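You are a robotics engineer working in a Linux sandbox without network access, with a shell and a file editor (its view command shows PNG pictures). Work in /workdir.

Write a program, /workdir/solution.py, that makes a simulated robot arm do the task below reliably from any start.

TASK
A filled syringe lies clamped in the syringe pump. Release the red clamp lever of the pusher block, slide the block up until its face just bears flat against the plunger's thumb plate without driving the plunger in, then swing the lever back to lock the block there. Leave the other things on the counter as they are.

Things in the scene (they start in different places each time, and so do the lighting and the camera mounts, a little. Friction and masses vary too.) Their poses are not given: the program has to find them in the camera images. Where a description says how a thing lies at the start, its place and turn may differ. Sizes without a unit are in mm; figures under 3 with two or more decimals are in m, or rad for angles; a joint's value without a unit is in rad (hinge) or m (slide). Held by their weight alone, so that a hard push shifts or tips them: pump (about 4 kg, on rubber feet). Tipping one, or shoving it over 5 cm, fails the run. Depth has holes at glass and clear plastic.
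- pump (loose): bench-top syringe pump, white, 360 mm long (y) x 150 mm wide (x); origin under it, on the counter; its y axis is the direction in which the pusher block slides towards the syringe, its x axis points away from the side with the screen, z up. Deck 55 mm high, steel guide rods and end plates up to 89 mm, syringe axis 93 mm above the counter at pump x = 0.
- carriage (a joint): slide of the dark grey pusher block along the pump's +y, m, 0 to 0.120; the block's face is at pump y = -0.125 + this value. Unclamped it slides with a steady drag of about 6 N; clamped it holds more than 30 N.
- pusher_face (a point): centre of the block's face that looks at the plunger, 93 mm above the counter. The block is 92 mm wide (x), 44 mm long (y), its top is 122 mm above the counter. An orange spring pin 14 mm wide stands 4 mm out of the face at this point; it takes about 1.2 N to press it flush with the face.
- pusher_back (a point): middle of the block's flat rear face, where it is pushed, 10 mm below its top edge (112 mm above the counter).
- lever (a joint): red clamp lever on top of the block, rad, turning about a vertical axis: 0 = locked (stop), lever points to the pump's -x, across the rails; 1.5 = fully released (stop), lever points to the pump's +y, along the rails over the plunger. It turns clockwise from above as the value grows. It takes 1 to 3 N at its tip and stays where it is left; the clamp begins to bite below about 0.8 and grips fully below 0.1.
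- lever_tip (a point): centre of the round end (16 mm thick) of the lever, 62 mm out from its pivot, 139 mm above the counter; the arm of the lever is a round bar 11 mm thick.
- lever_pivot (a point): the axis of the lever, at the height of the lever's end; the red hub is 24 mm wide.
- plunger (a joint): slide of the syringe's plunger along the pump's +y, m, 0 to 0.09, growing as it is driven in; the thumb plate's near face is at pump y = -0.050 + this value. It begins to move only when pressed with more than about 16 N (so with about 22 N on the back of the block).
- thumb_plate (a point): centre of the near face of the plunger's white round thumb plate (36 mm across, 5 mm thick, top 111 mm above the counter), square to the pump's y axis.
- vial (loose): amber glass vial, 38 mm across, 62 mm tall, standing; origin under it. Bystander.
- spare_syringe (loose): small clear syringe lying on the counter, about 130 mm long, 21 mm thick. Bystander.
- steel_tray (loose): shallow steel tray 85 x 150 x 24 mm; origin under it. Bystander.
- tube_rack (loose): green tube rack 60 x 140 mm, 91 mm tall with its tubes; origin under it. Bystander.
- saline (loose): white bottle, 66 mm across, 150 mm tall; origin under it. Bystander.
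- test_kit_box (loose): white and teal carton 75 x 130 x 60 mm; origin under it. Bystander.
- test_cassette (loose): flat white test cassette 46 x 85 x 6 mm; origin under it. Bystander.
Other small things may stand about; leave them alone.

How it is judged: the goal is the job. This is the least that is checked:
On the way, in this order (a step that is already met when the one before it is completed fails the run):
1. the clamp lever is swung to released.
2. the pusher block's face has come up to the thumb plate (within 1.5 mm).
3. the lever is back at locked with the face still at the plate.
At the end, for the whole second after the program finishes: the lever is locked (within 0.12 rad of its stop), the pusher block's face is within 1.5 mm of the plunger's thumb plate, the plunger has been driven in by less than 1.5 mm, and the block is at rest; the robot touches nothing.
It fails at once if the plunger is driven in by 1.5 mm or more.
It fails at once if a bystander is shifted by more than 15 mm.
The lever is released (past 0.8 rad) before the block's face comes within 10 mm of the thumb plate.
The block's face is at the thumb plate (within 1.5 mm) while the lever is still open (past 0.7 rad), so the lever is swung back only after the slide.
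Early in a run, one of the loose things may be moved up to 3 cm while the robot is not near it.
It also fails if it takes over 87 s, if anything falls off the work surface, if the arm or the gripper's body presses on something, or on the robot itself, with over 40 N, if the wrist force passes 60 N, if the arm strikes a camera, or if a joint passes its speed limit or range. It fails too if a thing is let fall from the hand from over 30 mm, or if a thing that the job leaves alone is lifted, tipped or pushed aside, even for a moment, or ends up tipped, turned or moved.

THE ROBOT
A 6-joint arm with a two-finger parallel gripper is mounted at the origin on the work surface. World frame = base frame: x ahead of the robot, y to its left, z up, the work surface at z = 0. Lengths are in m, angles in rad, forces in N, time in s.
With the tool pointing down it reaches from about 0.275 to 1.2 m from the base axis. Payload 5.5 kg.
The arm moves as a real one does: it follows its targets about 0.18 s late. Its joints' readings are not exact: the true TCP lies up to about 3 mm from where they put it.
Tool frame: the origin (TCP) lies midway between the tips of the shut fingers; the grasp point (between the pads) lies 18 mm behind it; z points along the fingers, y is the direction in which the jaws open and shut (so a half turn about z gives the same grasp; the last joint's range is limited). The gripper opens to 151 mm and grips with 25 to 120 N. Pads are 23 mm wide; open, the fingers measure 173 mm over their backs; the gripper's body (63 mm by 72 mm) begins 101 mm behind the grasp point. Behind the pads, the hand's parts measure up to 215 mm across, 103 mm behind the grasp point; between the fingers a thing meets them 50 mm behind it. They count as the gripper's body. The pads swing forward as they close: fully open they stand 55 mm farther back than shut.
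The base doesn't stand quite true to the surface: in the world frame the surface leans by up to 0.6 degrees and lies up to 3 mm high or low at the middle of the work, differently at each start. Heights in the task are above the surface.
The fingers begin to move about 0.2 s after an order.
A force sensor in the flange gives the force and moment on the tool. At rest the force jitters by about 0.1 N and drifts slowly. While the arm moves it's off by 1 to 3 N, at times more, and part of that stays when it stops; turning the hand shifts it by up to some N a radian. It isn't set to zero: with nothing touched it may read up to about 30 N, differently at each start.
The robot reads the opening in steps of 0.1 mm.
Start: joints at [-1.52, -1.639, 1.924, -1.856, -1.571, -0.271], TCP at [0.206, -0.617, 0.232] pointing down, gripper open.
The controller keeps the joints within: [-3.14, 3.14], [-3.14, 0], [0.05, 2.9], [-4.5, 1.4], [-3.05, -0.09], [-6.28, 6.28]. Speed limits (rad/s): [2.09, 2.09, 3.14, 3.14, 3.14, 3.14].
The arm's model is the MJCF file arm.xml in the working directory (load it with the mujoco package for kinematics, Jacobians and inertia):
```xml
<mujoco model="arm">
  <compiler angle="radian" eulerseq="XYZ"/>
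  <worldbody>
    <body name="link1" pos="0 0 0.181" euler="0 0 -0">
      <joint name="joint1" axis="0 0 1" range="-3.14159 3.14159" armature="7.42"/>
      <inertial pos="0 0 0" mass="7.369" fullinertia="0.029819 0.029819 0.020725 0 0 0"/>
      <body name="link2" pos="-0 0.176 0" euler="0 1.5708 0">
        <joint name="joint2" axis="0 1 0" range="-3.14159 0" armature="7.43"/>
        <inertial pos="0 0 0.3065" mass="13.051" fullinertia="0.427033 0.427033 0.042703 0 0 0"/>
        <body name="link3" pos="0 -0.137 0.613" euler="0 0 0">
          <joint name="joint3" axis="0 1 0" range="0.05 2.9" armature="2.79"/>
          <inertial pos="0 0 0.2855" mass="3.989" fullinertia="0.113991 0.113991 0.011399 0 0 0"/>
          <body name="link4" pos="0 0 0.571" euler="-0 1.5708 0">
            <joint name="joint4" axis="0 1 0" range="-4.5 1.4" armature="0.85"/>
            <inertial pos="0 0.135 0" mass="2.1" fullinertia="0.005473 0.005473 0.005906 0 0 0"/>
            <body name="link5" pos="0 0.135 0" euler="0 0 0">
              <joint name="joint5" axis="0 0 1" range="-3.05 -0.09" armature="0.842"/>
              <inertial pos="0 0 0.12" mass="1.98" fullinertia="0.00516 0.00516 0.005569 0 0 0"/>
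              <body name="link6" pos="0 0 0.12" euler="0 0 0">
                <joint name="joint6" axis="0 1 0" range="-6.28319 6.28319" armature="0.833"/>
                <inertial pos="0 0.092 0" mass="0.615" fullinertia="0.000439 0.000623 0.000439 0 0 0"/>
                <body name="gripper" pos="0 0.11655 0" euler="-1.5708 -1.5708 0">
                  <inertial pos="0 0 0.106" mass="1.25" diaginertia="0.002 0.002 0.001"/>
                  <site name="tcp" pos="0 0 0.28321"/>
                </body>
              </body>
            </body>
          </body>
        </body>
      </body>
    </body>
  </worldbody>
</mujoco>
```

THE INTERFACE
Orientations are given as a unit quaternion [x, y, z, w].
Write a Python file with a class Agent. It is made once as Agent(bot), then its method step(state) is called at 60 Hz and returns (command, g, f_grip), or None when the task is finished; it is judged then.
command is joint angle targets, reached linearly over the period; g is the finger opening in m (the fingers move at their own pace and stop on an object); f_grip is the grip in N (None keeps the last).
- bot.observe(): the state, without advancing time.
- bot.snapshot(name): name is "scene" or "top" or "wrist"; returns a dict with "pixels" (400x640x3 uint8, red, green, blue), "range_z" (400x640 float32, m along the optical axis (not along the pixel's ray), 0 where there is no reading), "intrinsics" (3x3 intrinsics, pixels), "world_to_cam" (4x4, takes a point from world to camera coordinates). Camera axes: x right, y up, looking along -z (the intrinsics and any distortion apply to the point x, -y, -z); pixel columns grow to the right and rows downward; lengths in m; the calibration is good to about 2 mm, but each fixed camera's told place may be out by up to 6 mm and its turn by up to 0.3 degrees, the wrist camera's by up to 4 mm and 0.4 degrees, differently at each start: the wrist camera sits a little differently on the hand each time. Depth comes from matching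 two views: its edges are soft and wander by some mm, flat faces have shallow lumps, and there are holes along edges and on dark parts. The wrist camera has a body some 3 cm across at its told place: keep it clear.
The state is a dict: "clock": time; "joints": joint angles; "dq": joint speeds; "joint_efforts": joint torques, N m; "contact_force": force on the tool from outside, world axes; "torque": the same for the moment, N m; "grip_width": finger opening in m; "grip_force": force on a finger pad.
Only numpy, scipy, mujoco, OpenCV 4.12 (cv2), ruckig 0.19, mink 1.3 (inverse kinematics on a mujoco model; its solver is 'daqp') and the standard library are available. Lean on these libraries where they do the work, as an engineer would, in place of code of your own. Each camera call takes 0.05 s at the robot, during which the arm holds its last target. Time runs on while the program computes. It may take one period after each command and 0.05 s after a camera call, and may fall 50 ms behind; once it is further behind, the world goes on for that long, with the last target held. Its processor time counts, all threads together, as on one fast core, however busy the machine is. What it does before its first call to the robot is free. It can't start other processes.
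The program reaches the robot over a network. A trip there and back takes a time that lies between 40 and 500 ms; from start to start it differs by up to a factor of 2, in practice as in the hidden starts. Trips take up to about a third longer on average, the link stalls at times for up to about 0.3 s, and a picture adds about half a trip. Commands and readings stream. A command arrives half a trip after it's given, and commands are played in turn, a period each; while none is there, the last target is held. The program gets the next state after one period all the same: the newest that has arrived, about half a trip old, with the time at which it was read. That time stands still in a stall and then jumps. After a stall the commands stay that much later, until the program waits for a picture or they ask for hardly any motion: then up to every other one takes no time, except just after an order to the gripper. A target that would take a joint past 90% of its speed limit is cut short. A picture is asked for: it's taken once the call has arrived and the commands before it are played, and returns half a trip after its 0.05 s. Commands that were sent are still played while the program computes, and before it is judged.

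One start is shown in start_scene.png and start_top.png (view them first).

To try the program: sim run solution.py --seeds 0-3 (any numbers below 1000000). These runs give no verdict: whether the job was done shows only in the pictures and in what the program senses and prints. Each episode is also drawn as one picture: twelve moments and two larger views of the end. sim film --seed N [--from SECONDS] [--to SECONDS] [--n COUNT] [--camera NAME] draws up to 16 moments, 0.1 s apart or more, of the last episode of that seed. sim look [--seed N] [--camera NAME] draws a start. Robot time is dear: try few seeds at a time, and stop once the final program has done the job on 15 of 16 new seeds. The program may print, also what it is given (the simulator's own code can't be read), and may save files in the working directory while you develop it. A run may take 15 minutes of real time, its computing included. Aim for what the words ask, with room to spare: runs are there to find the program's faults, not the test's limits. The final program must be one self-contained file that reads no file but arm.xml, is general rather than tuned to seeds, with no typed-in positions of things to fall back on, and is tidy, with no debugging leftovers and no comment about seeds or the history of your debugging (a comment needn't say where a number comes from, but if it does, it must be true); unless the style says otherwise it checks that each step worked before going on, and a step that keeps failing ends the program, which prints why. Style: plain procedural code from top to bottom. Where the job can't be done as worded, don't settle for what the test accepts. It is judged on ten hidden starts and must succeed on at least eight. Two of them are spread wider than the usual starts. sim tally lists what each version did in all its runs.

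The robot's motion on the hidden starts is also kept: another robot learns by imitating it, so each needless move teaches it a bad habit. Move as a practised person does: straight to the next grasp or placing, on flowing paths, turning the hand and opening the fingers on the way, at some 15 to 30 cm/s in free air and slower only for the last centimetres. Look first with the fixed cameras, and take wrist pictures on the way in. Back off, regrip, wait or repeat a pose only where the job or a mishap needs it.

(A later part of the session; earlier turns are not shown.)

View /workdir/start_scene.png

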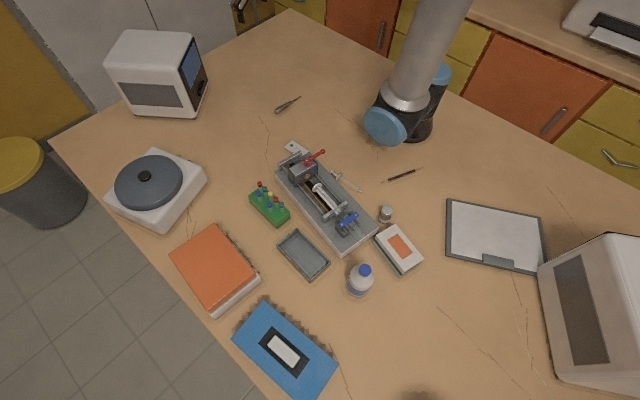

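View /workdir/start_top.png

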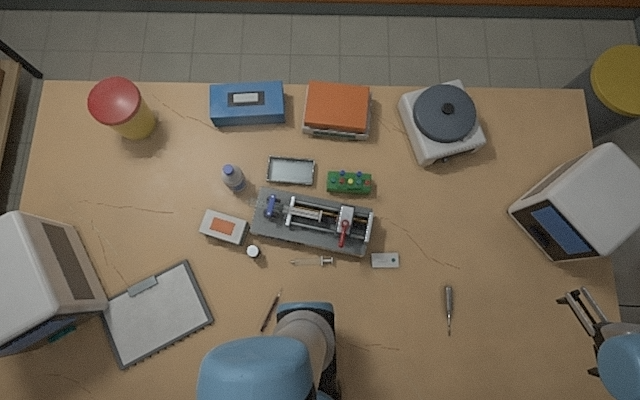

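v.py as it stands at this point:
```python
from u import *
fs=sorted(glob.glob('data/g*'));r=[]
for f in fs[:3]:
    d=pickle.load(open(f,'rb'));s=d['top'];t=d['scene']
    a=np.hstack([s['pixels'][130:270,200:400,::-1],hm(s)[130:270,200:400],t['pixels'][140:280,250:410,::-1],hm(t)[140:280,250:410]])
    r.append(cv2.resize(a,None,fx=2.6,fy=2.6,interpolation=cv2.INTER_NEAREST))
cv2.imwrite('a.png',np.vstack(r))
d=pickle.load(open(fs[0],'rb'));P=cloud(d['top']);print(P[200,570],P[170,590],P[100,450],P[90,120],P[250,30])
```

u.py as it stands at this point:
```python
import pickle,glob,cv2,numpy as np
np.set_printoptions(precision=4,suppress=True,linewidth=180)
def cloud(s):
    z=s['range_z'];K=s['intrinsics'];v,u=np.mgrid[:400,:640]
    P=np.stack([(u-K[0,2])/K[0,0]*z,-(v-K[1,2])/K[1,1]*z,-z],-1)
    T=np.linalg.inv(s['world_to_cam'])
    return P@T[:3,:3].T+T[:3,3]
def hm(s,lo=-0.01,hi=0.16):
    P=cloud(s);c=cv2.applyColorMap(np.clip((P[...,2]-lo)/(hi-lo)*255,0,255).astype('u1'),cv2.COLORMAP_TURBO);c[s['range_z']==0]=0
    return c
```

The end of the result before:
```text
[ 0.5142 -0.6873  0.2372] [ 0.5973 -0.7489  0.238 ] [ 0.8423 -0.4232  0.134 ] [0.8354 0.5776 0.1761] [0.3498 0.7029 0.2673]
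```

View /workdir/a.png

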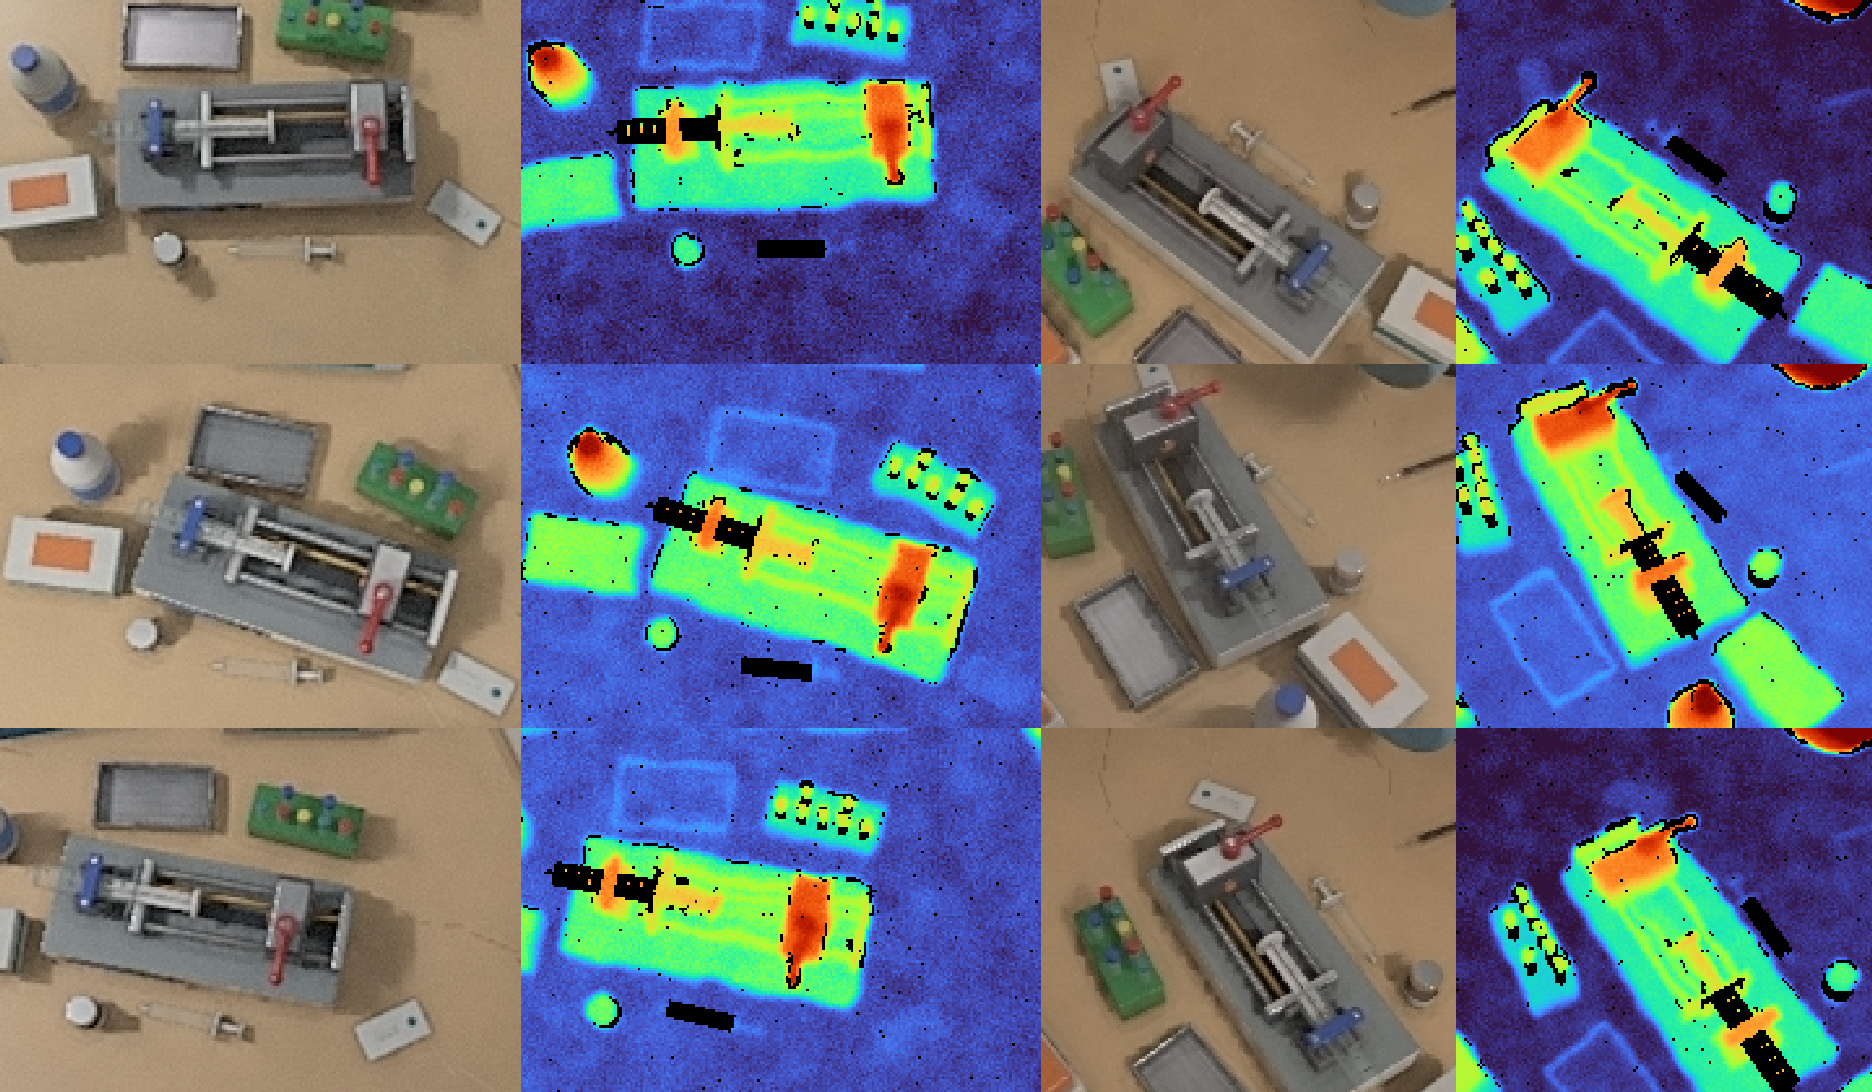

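```bash
cd /workdir; cat > base.py <<'E'
import cv2, mink, mujoco, numpy as np, ruckig, pickle, os
from scipy.interpolate import BSpline
from scipy.spatial.transform import Rotation
DT=1/60
def cloud(shot):
    z,K=shot['range_z'],shot['intrinsics']
    v,u=np.mgrid[:400,:640]
    P=np.stack([(u-K[0,2])/K[0,0]*z,-(v-K[1,2])/K[1,1]*z,-z],-1)
    T=np.linalg.inv(shot['world_to_cam'])
    P=P@T[:3,:3].T+T[:3,3]; P[z==0]=np.nan
    return P
def red(px):
    r,g,b=np.moveaxis(px.astype('f4'),-1,0)
    return (r>1.6*g)&(r>1.6*b)&(r>50)&(g<b+0.2*r)
def coarse(shot):
    P=cloud(shot)
    Q=P[::4,::4].reshape(-1,3);Q=Q[(abs(Q[:,2])<.03)&(np.hypot(Q[:,0]-.5,Q[:,1])<.45)]
    A=np.c_[Q[:,:2],np.ones(len(Q))];k=np.ones(len(Q),bool)
    for t in(.01,.006,.004):
        c=np.linalg.lstsq(A[k],Q[k,2],rcond=None)[0];k=abs(A@c-Q[:,2])<t
    h=P[...,2]-P[...,:2]@c[:2]-c[2]
    R=red(shot['pixels'])
    n,lab=cv2.connectedComponents(((h>.108)&(h<.165)).astype('u1'))
    for i in range(1,n):
        m=lab==i
        if 200<m.sum()<1500 and 30<(m&R).sum()<.6*m.sum():
            p=P[m][:,:2];l=P[m&R][:,:2];b=P[m&~R][:,:2]
            ax=np.linalg.eigh(np.cov(p.T))[1][:,1]
            if ax@(b.mean(0)-l.mean(0))<0:ax=-ax
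            print(m.sum(),(m&R).sum(),l.mean(0),b.mean(0),np.degrees(np.arctan2(ax[1],ax[0])),c)
            res=l.mean(0),np.arctan2(ax[1],ax[0])
    return res
class Agent:
    def __init__(s,bot):
        s.bot=bot;s.m=mujoco.MjModel.from_xml_path('arm.xml');s.cfg=mink.Configuration(s.m)
        s.task=mink.FrameTask('tcp','site',1.,.5);s.gen=None;s.log=[];s.shots=[];s.tag=''
    def step(s,st):
        s.st=st
        if s.gen is None:
            s.cfg.update(st['joints']);T=s.cfg.get_transform_frame_to_world('tcp','site').as_matrix()
            s.p=np.r_[T[:3,3],np.arctan2(T[1,0],T[0,0])];s.gen=job(s)
        try:p=next(s.gen)
        except StopIteration:
            pickle.dump((s.log,s.shots),open(f'/workdir/data/r{len(os.listdir("/workdir/data"))}_{os.getpid()}.pkl','wb'));return None
        s.p=np.array(p);c,n=np.cos(p[3]),np.sin(p[3])
        s.task.set_target(mink.SE3.from_matrix(np.array([[c,n,0,p[0]],[n,-c,0,p[1]],[0,0,-1,p[2]],[0,0,0,1.]])))
        for _ in range(2):s.cfg.integrate_inplace(mink.solve_ik(s.cfg,[s.task],1.,'daqp',1e-9),1.)
        s.log.append((s.tag,s.p,st))
        return s.cfg.q,0.,60.
    def snap(s,n):
        x=s.bot.snapshot(n);s.shots.append((n,x,s.p,s.st));return x
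def move(s,p,T):
    a=s.p.copy()
    for t in np.linspace(0,1,int(T*60)+1)[1:]:yield a+(np.array(p)-a)*(10*t**3-15*t**4+6*t**5)
def wait(s,T):
    for _ in range(int(T*60)):yield s.p
E
cat > v.py <<'E'
from base import *
import glob
for f in sorted(glob.glob('data/g*')): coarse(pickle.load(open(f,'rb'))['top'])
E
python v.py
cat base.py > e1.py; cat >> e1.py <<'E'
def job(s):
    l,yaw=coarse(s.snap('top'))
    ex=np.array([np.cos(yaw),np.sin(yaw)]);ey=np.array([-ex[1],ex[0]])
    yield from move(s,[*(l-.03*ex),.23,yaw],3);yield from wait(s,.3);s.snap('wrist')
    yield from move(s,[*(l-.03*ex-.02*ey),.21,yaw+np.pi/2],1.5);yield from wait(s,.3);s.snap('wrist');s.snap('scene')
    yield from move(s,[*(l-.03*ex-.02*ey),.21,yaw+np.pi],1.5);s.snap('wrist');yield from wait(s,.3);s.snap('wrist')
E
sim run e1.py --seeds 0; ls data pics
```

```text
377 93 [0.80821036 0.54761375] [0.79756218 0.55301804] 143.25861297485258 [ 0.01102381  0.00068662 -0.00689315]
421 76 [ 0.5565675  -0.09522976] [ 0.60054032 -0.08950946] 5.633091403018015 [ 0.01102381  0.00068662 -0.00689315]
451 121 [0.82467858 0.56095951] [0.80877115 0.54662089] 147.22572967139178 [-0.00024001  0.00702447  0.00626525]
429 71 [ 0.45916881 -0.1178932 ] [ 0.49716884 -0.13076635] -22.314803002580284 [-0.00024001  0.00702447  0.00626525]
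418 114 [0.83752132 0.55019396] [0.80205232 0.5558668 ] 154.82464778760348 [0.00494389 0.00776865 0.00253161]
441 47 [ 0.49963174 -0.01384953] [ 0.53344732 -0.02114936] -16.113978581835124 [0.00494389 0.00776865 0.00253161]
443 185 [0.81477126 0.57916812] [0.79679845 0.56268762] 140.39568219232945 [-0.00885523  0.00453033  0.00272639]
402 81 [0.52441851 0.09214546] [0.56483244 0.09302809] 0.7363601955997668 [-0.00885523  0.00453033  0.00272639]
447 211 [0.81807969 0.56638671] [0.80164229 0.55442696] 146.96017259470378 [-0.00536896  0.00185079  0.00259724]
431 77 [0.46057913 0.048587  ] [0.50358474 0.03385426] -17.016460490431225 [-0.00536896  0.00185079  0.00259724]
453 166 [0.81499558 0.57148351] [0.80395284 0.55402335] -47.90140092841423 [-0.00114045  0.0102263  -0.00843212]
433 71 [ 0.45123003 -0.07595574] [ 0.49662407 -0.08103827] -10.770495102145299 [-0.00114045  0.0102263  -0.00843212]
seed 0: ran (8.95 s)
  peaks (forces smoothed over 0.04 s; joint_speed as a share of its limit): {'wrist_N': 0.71, 'joint_speed': 0.62}
  printed:
    451 121 [0.82467858 0.56095951] [0.80877115 0.54662089] 147.22572967139178 [-0.00024001  0.00702447  0.00626525]
    429 71 [ 0.45916881 -0.1178932 ] [ 0.49716884 -0.13076635] -22.314803002580284 [-0.00024001  0.00702447  0.00626525]
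seed 0 drawn, picture: /workdir/pics/film_7_0.png
1 run
data:
g0_911.pkl
g1_905.pkl
g2_909.pkl
g3_910.pkl
g4_1391.pkl
g5_1393.pkl
r6_1723.pkl

pics:
film_7_0.png
```

```bash
cd /workdir; cat > v.py <<'E'
from u import *
log,sh=pickle.load(open('data/r6_1723.pkl','rb'))
r=[np.hstack([s['pixels'][...,::-1],hm(s)]) for n,s,p,st in sh if n=='wrist']
cv2.imwrite('a.png',cv2.resize(np.vstack([r[0],r[1],r[3]]),None,fx=1.4,fy=1.4))
print(log[-1])
E
python v.py; python -c "import matplotlib"
```

View /workdir/a.png

View /workdir/pics/film_7_0.png

```text
('', array([ 0.4238, -0.125 ,  0.21  ,  2.7521]), {'clock': 7.4833, 'joints': array([-0.6916, -2.0304,  2.2433, -1.7836, -1.5708, -3.4427]), 'dq': array([-0.0007, -0.0004, -0.0001, -0.0001, -0.0001, -0.0102]), 'joint_efforts': array([ -0.1163,  -3.4344, -48.074 ,  -4.5387,  -0.0142,   0.0777]), 'contact_force': array([  6.9148,  -1.4938, -13.1929]), 'torque': array([ 0.0289, -0.3078,  0.0609]), 'grip_force': 0.0, 'grip_width': 0.0})
Traceback (most recent call last):
  File "<string>", line 1, in <module>
    import matplotlib
ModuleNotFoundError: No module named 'matplotlib'
```

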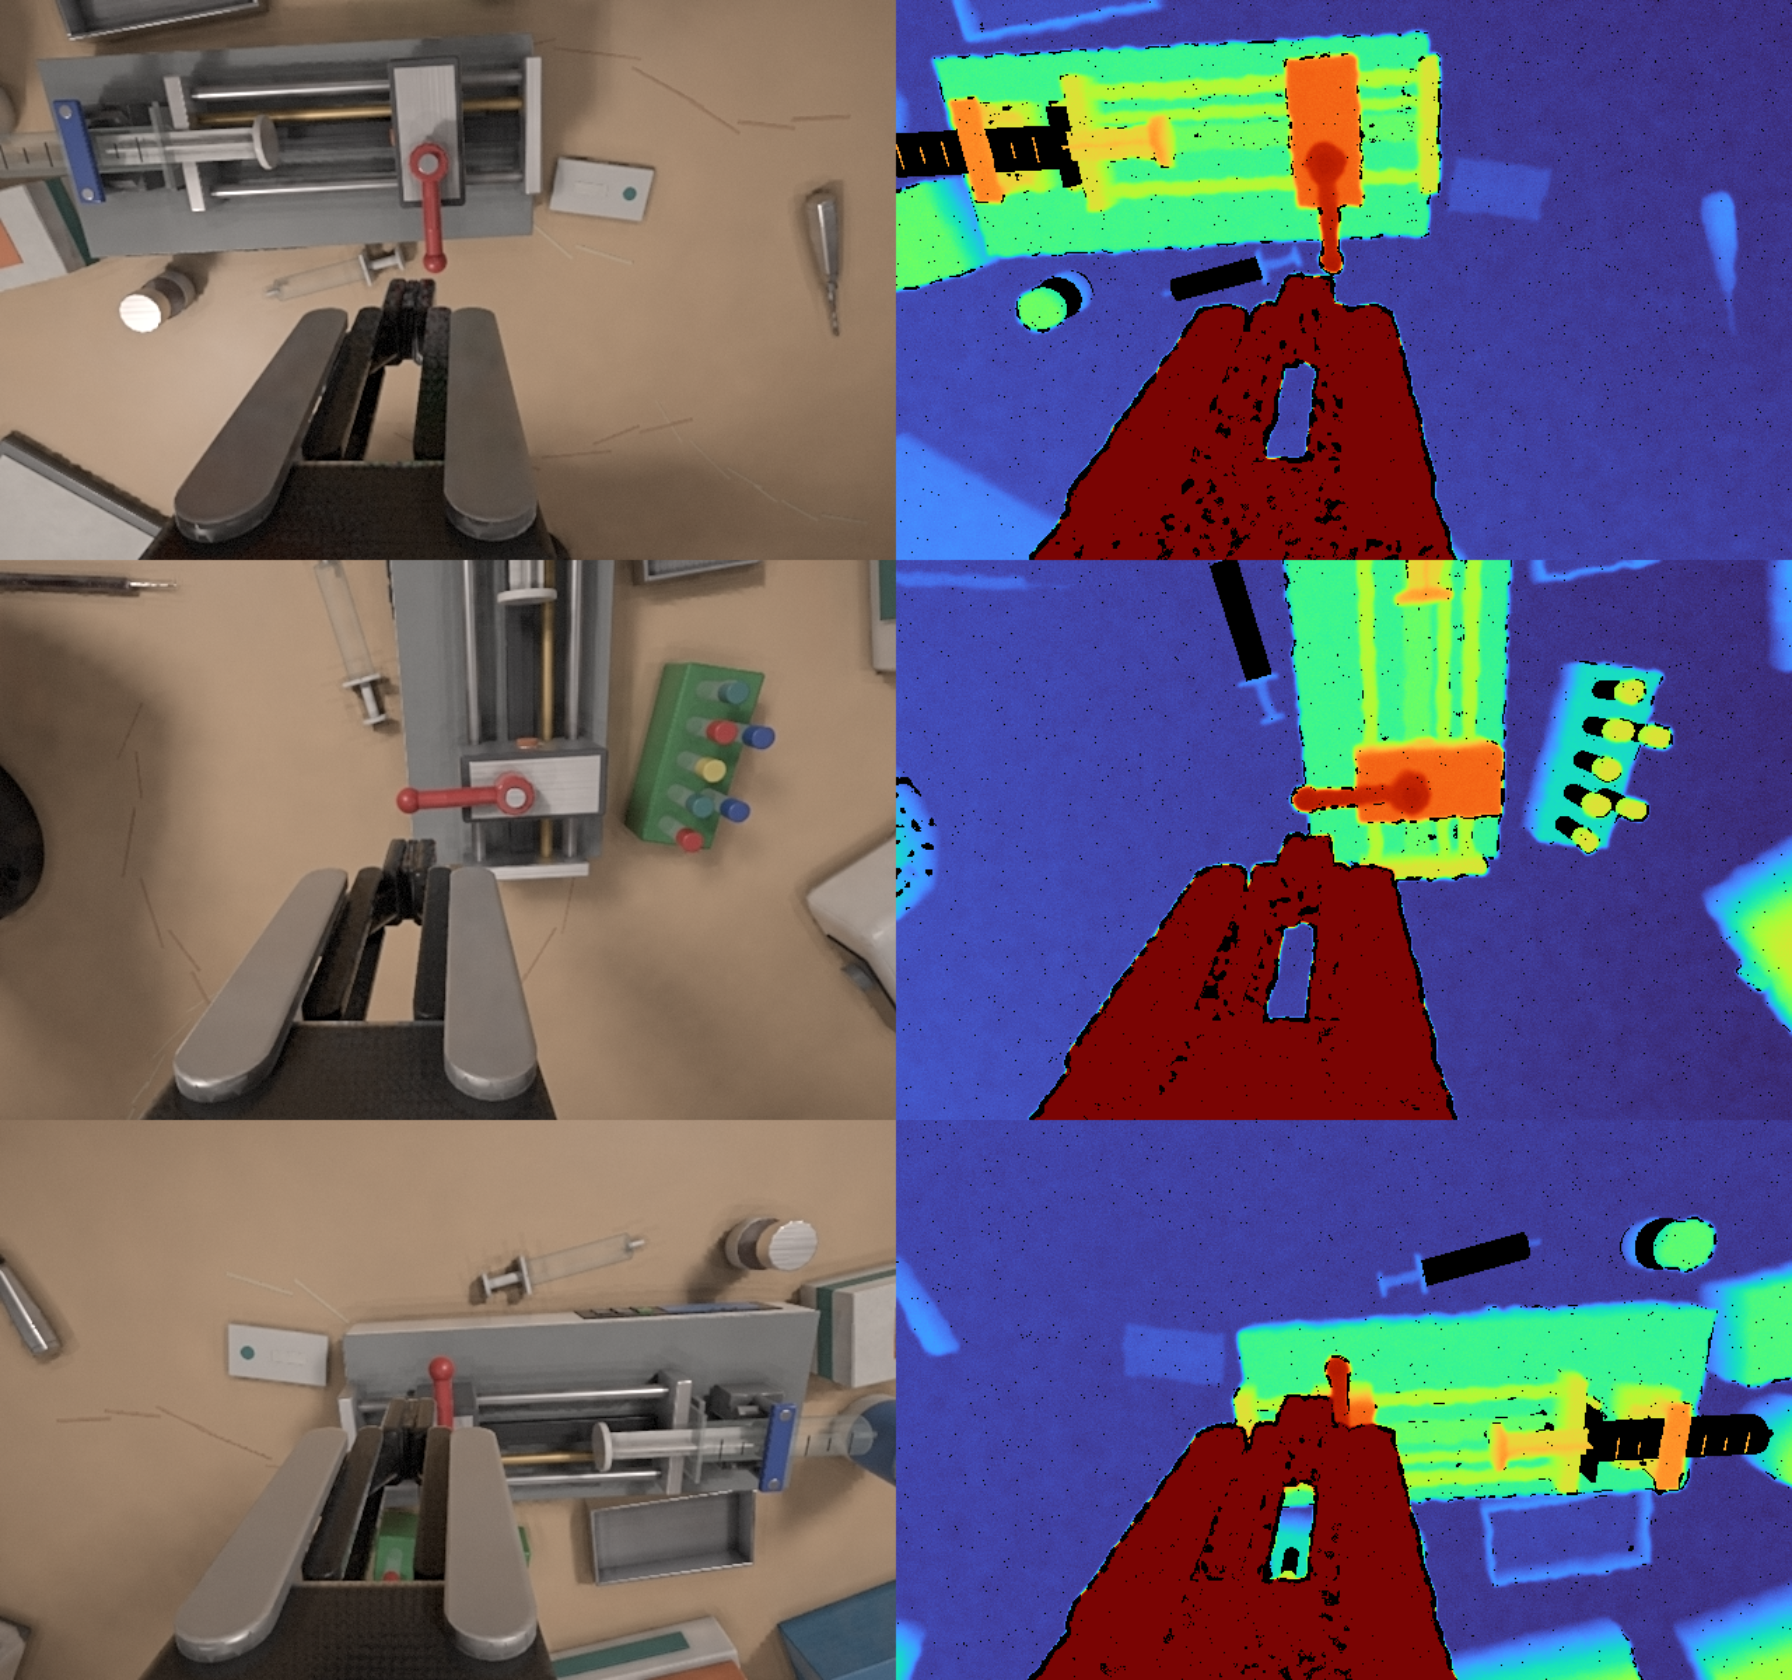

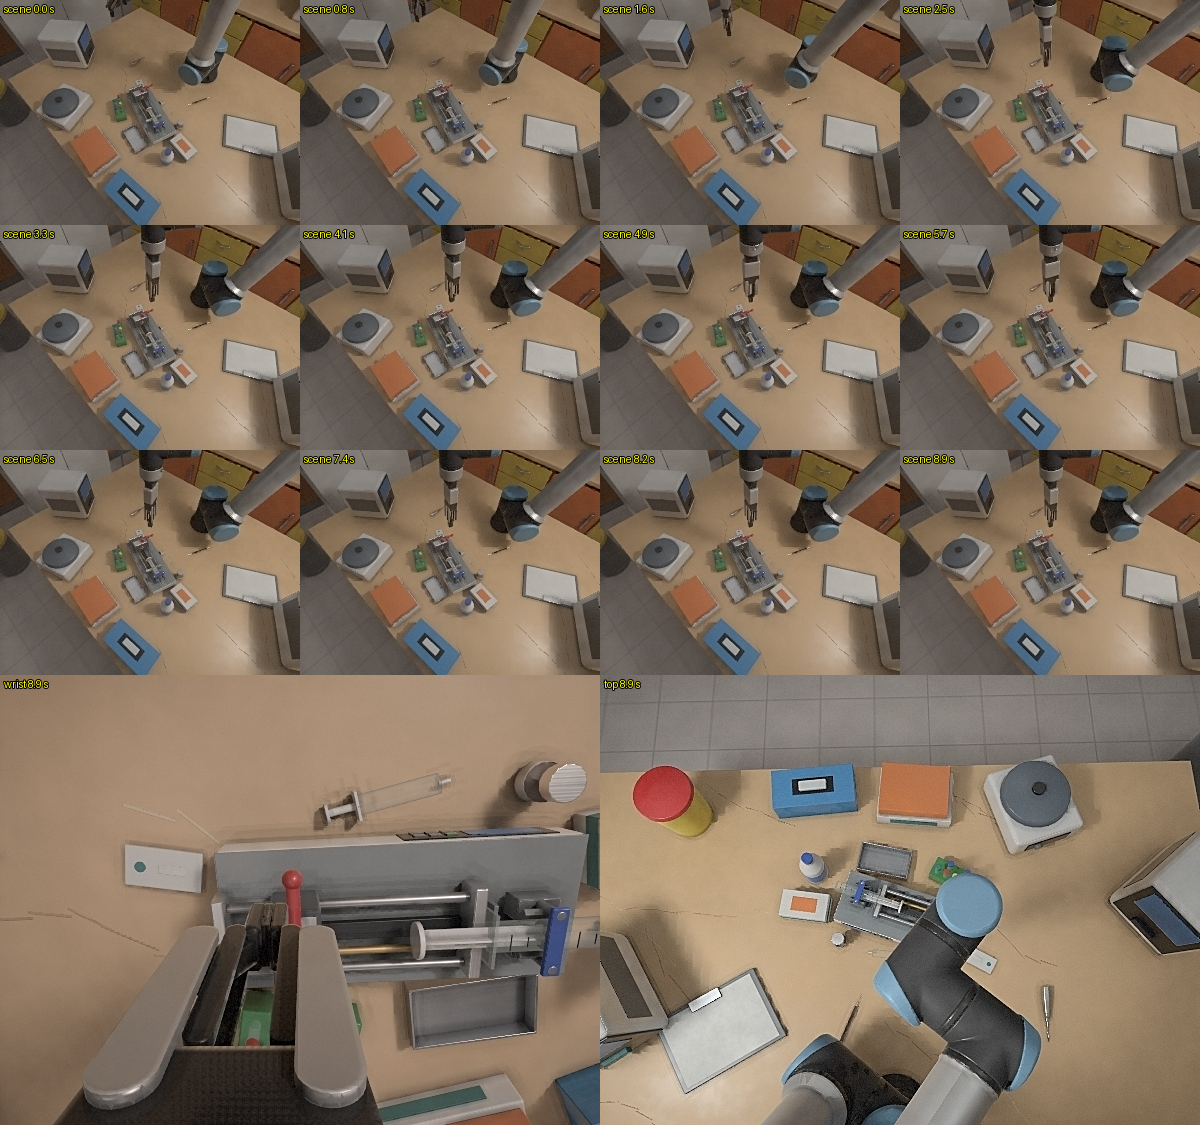

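```bash
cd /workdir; cat > v.py <<'E'
from u import *
log,sh=pickle.load(open('data/r6_1723.pkl','rb'))
n,s,p,st=sh[2]
c,n_=np.cos(p[3]),np.sin(p[3]);R=np.array([[c,n_,0],[n_,-c,0],[0,0,-1]])
P=cloud(s);Q=((P-p[:3])@R*1000)[s['range_z']>0]
F=Q[Q[:,2]<10]
for z in range(5,-110,-5):
    q=F[(F[:,2]<=z)&(F[:,2]>z-5)]
    if len(q)>5:print(z,len(q),np.percentile(q[:,0],[10,50,95]),np.percentile(q[:,1],[1,99]))
a=np.hstack([s['pixels'][170:300,230:360,::-1],cv2.applyColorMap(np.clip((P[170:300,230:360,2]-p[2]+.02)/.1*255,0,255).astype('u1'),cv2.COLORMAP_TURBO)])
a=cv2.resize(a,None,fx=6,fy=6,interpolation=cv2.INTER_CUBIC)
s=sh[1][1]
b=np.hstack([s['pixels'][20:210,150:410,::-1],hm(s,.07,.16)[20:210,150:410]])
cv2.imwrite('a.png',np.vstack([a,cv2.resize(b,None,fx=3,fy=3,interpolation=cv2.INTER_CUBIC)]))
P=cloud(s)
for nm,(u,v) in dict(hub=(306,116),hubrim=(296,116),tip=(311,187),blk=(303,70),deck=(200,165),table=(450,60),table2=(100,260),table3=(520,300),plate=(188,101),rod=(240,63)).items():print(nm,P[v,u])
E
python v.py
```

View /workdir/a.png

```text
5 33 [-79.0285  -2.6887   8.4853] [-127.8711   44.0819]
0 42 [-33.0775   8.4726  10.2126] [-98.008   12.0157]
-5 67 [-1.7417  9.7206 10.894 ] [-99.4048  11.3355]
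-10 107 [ 0.1328  9.7822 10.7914] [-69.8358  14.6148]
-15 117 [-1.6641  9.5883 10.5684] [-67.6337  51.5249]
-20 125 [-20.3944   9.5957  10.6291] [-32.3347  32.1758]
-25 124 [-11.2935   9.6977  10.8721] [-84.216   13.5889]
-30 168 [-15.4992   9.6447  11.1966] [-65.3065  43.987 ]
-35 427 [-9.4325  5.119  10.9549] [-32.1618  20.139 ]
-40 595 [-8.2414  4.3078 11.1084] [-25.3019  18.6825]
-45 330 [-7.3975  4.1008 12.0387] [-40.6108  28.7128]
-50 291 [-12.1686   8.7857  13.6156] [-44.862   31.6362]
-55 265 [-12.2678  11.2759  16.8679] [-51.7357  32.7821]
-60 355 [-11.8154  11.6263  18.9241] [-44.5553  32.8135]
-65 546 [-11.5141  12.7142  19.3656] [-37.3596  33.3544]
-70 596 [-7.2632 17.2631 19.2927] [-33.5461  32.7243]
-75 619 [-11.3295  14.3603  19.4223] [-45.0026  34.7378]
-80 697 [-11.4281  16.1279  19.4833] [-33.2169  33.6766]
-85 779 [-11.1896  17.8712  19.4571] [-30.099   33.7078]
-90 834 [ 0.065  18.2558 19.4372] [-35.4606  33.5225]
-95 881 [-11.31    17.3749  19.3915] [-33.6384  34.2627]
-100 1000 [ 9.5985 18.4313 19.4373] [-37.6384  34.1968]
-105 981 [10.5741 18.4107 19.3206] [-30.3005  34.576 ]
hub [ 0.4786 -0.1325  0.1476]
hubrim [ 0.4815 -0.1244  0.1443]
tip [ 0.4206 -0.1126  0.1491]
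blk [ 0.5135 -0.1435  0.124 ]
deck [0.467  0.0058 0.0578]
table [ 0.4618 -0.3036 -0.0024]
table2 [0.395  0.222  0.0035]
table3 [ 0.1048 -0.3067  0.0001]
plate [ 0.5296 -0.0331  0.1066]
rod [ 0.5442 -0.0875  0.0786]
```

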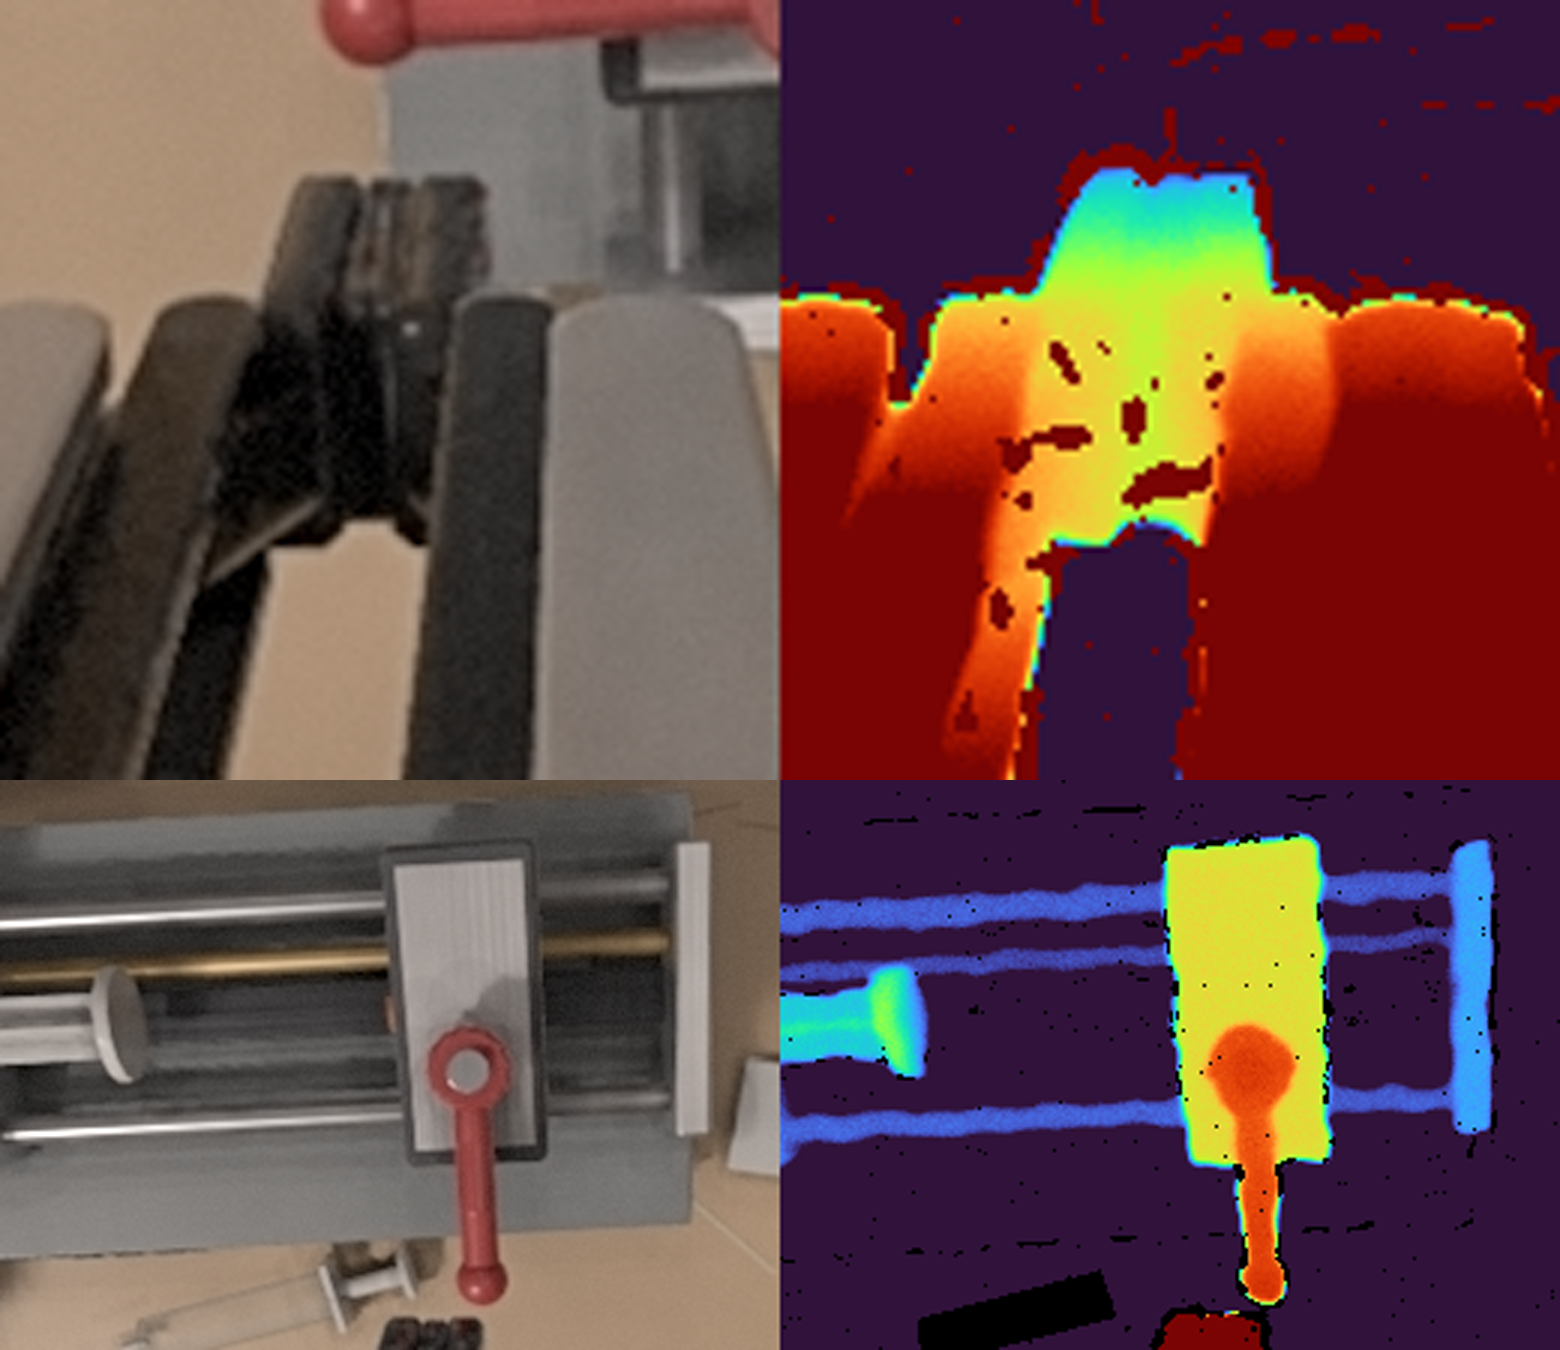

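```bash
cd /workdir; cat > v.py <<'E'
from u import *
from base import red
log,sh=pickle.load(open('data/r6_1723.pkl','rb'))
def plan(s,o,yaw,z,xr,yr,res=.00025):
    x,y=np.meshgrid(np.arange(*xr,res),np.arange(*yr,res),indexing='ij')
    c,n=np.cos(yaw),np.sin(yaw)
    W=np.stack([o[0]+c*x-n*y,o[1]+n*x+c*y,z+0*x],-1)
    T=s['world_to_cam'];C=W@T[:3,:3].T+T[:3,3];K=s['intrinsics']
    u=K[0,2]+K[0,0]*C[...,0]/-C[...,2];v=K[1,2]+K[1,1]*C[...,1]/C[...,2]
    im=cv2.remap(s['pixels'],u.astype('f4'),v.astype('f4'),cv2.INTER_CUBIC)[...,::-1].copy()
    for a in np.arange(-.1,.2,.01):
        for b in np.arange(-.1,.2,.01):
            cv2.circle(im,(int((b-yr[0])/res),int((a-xr[0])/res)),1,(0,255,0) if abs(a)>1e-6 and abs(b)>1e-6 else (255,0,0),-1)
    return im
s=sh[1][1]
o=(.4786,-.1325)
cv2.imwrite('a.png',np.vstack([np.hstack([plan(s,o,np.radians(-19.5),z,(-.08,.08),(-.07,.14)) for z in zz]) for zz in((.124,.141),(.11,.08))]))
E
python v.py
```

View /workdir/a.png

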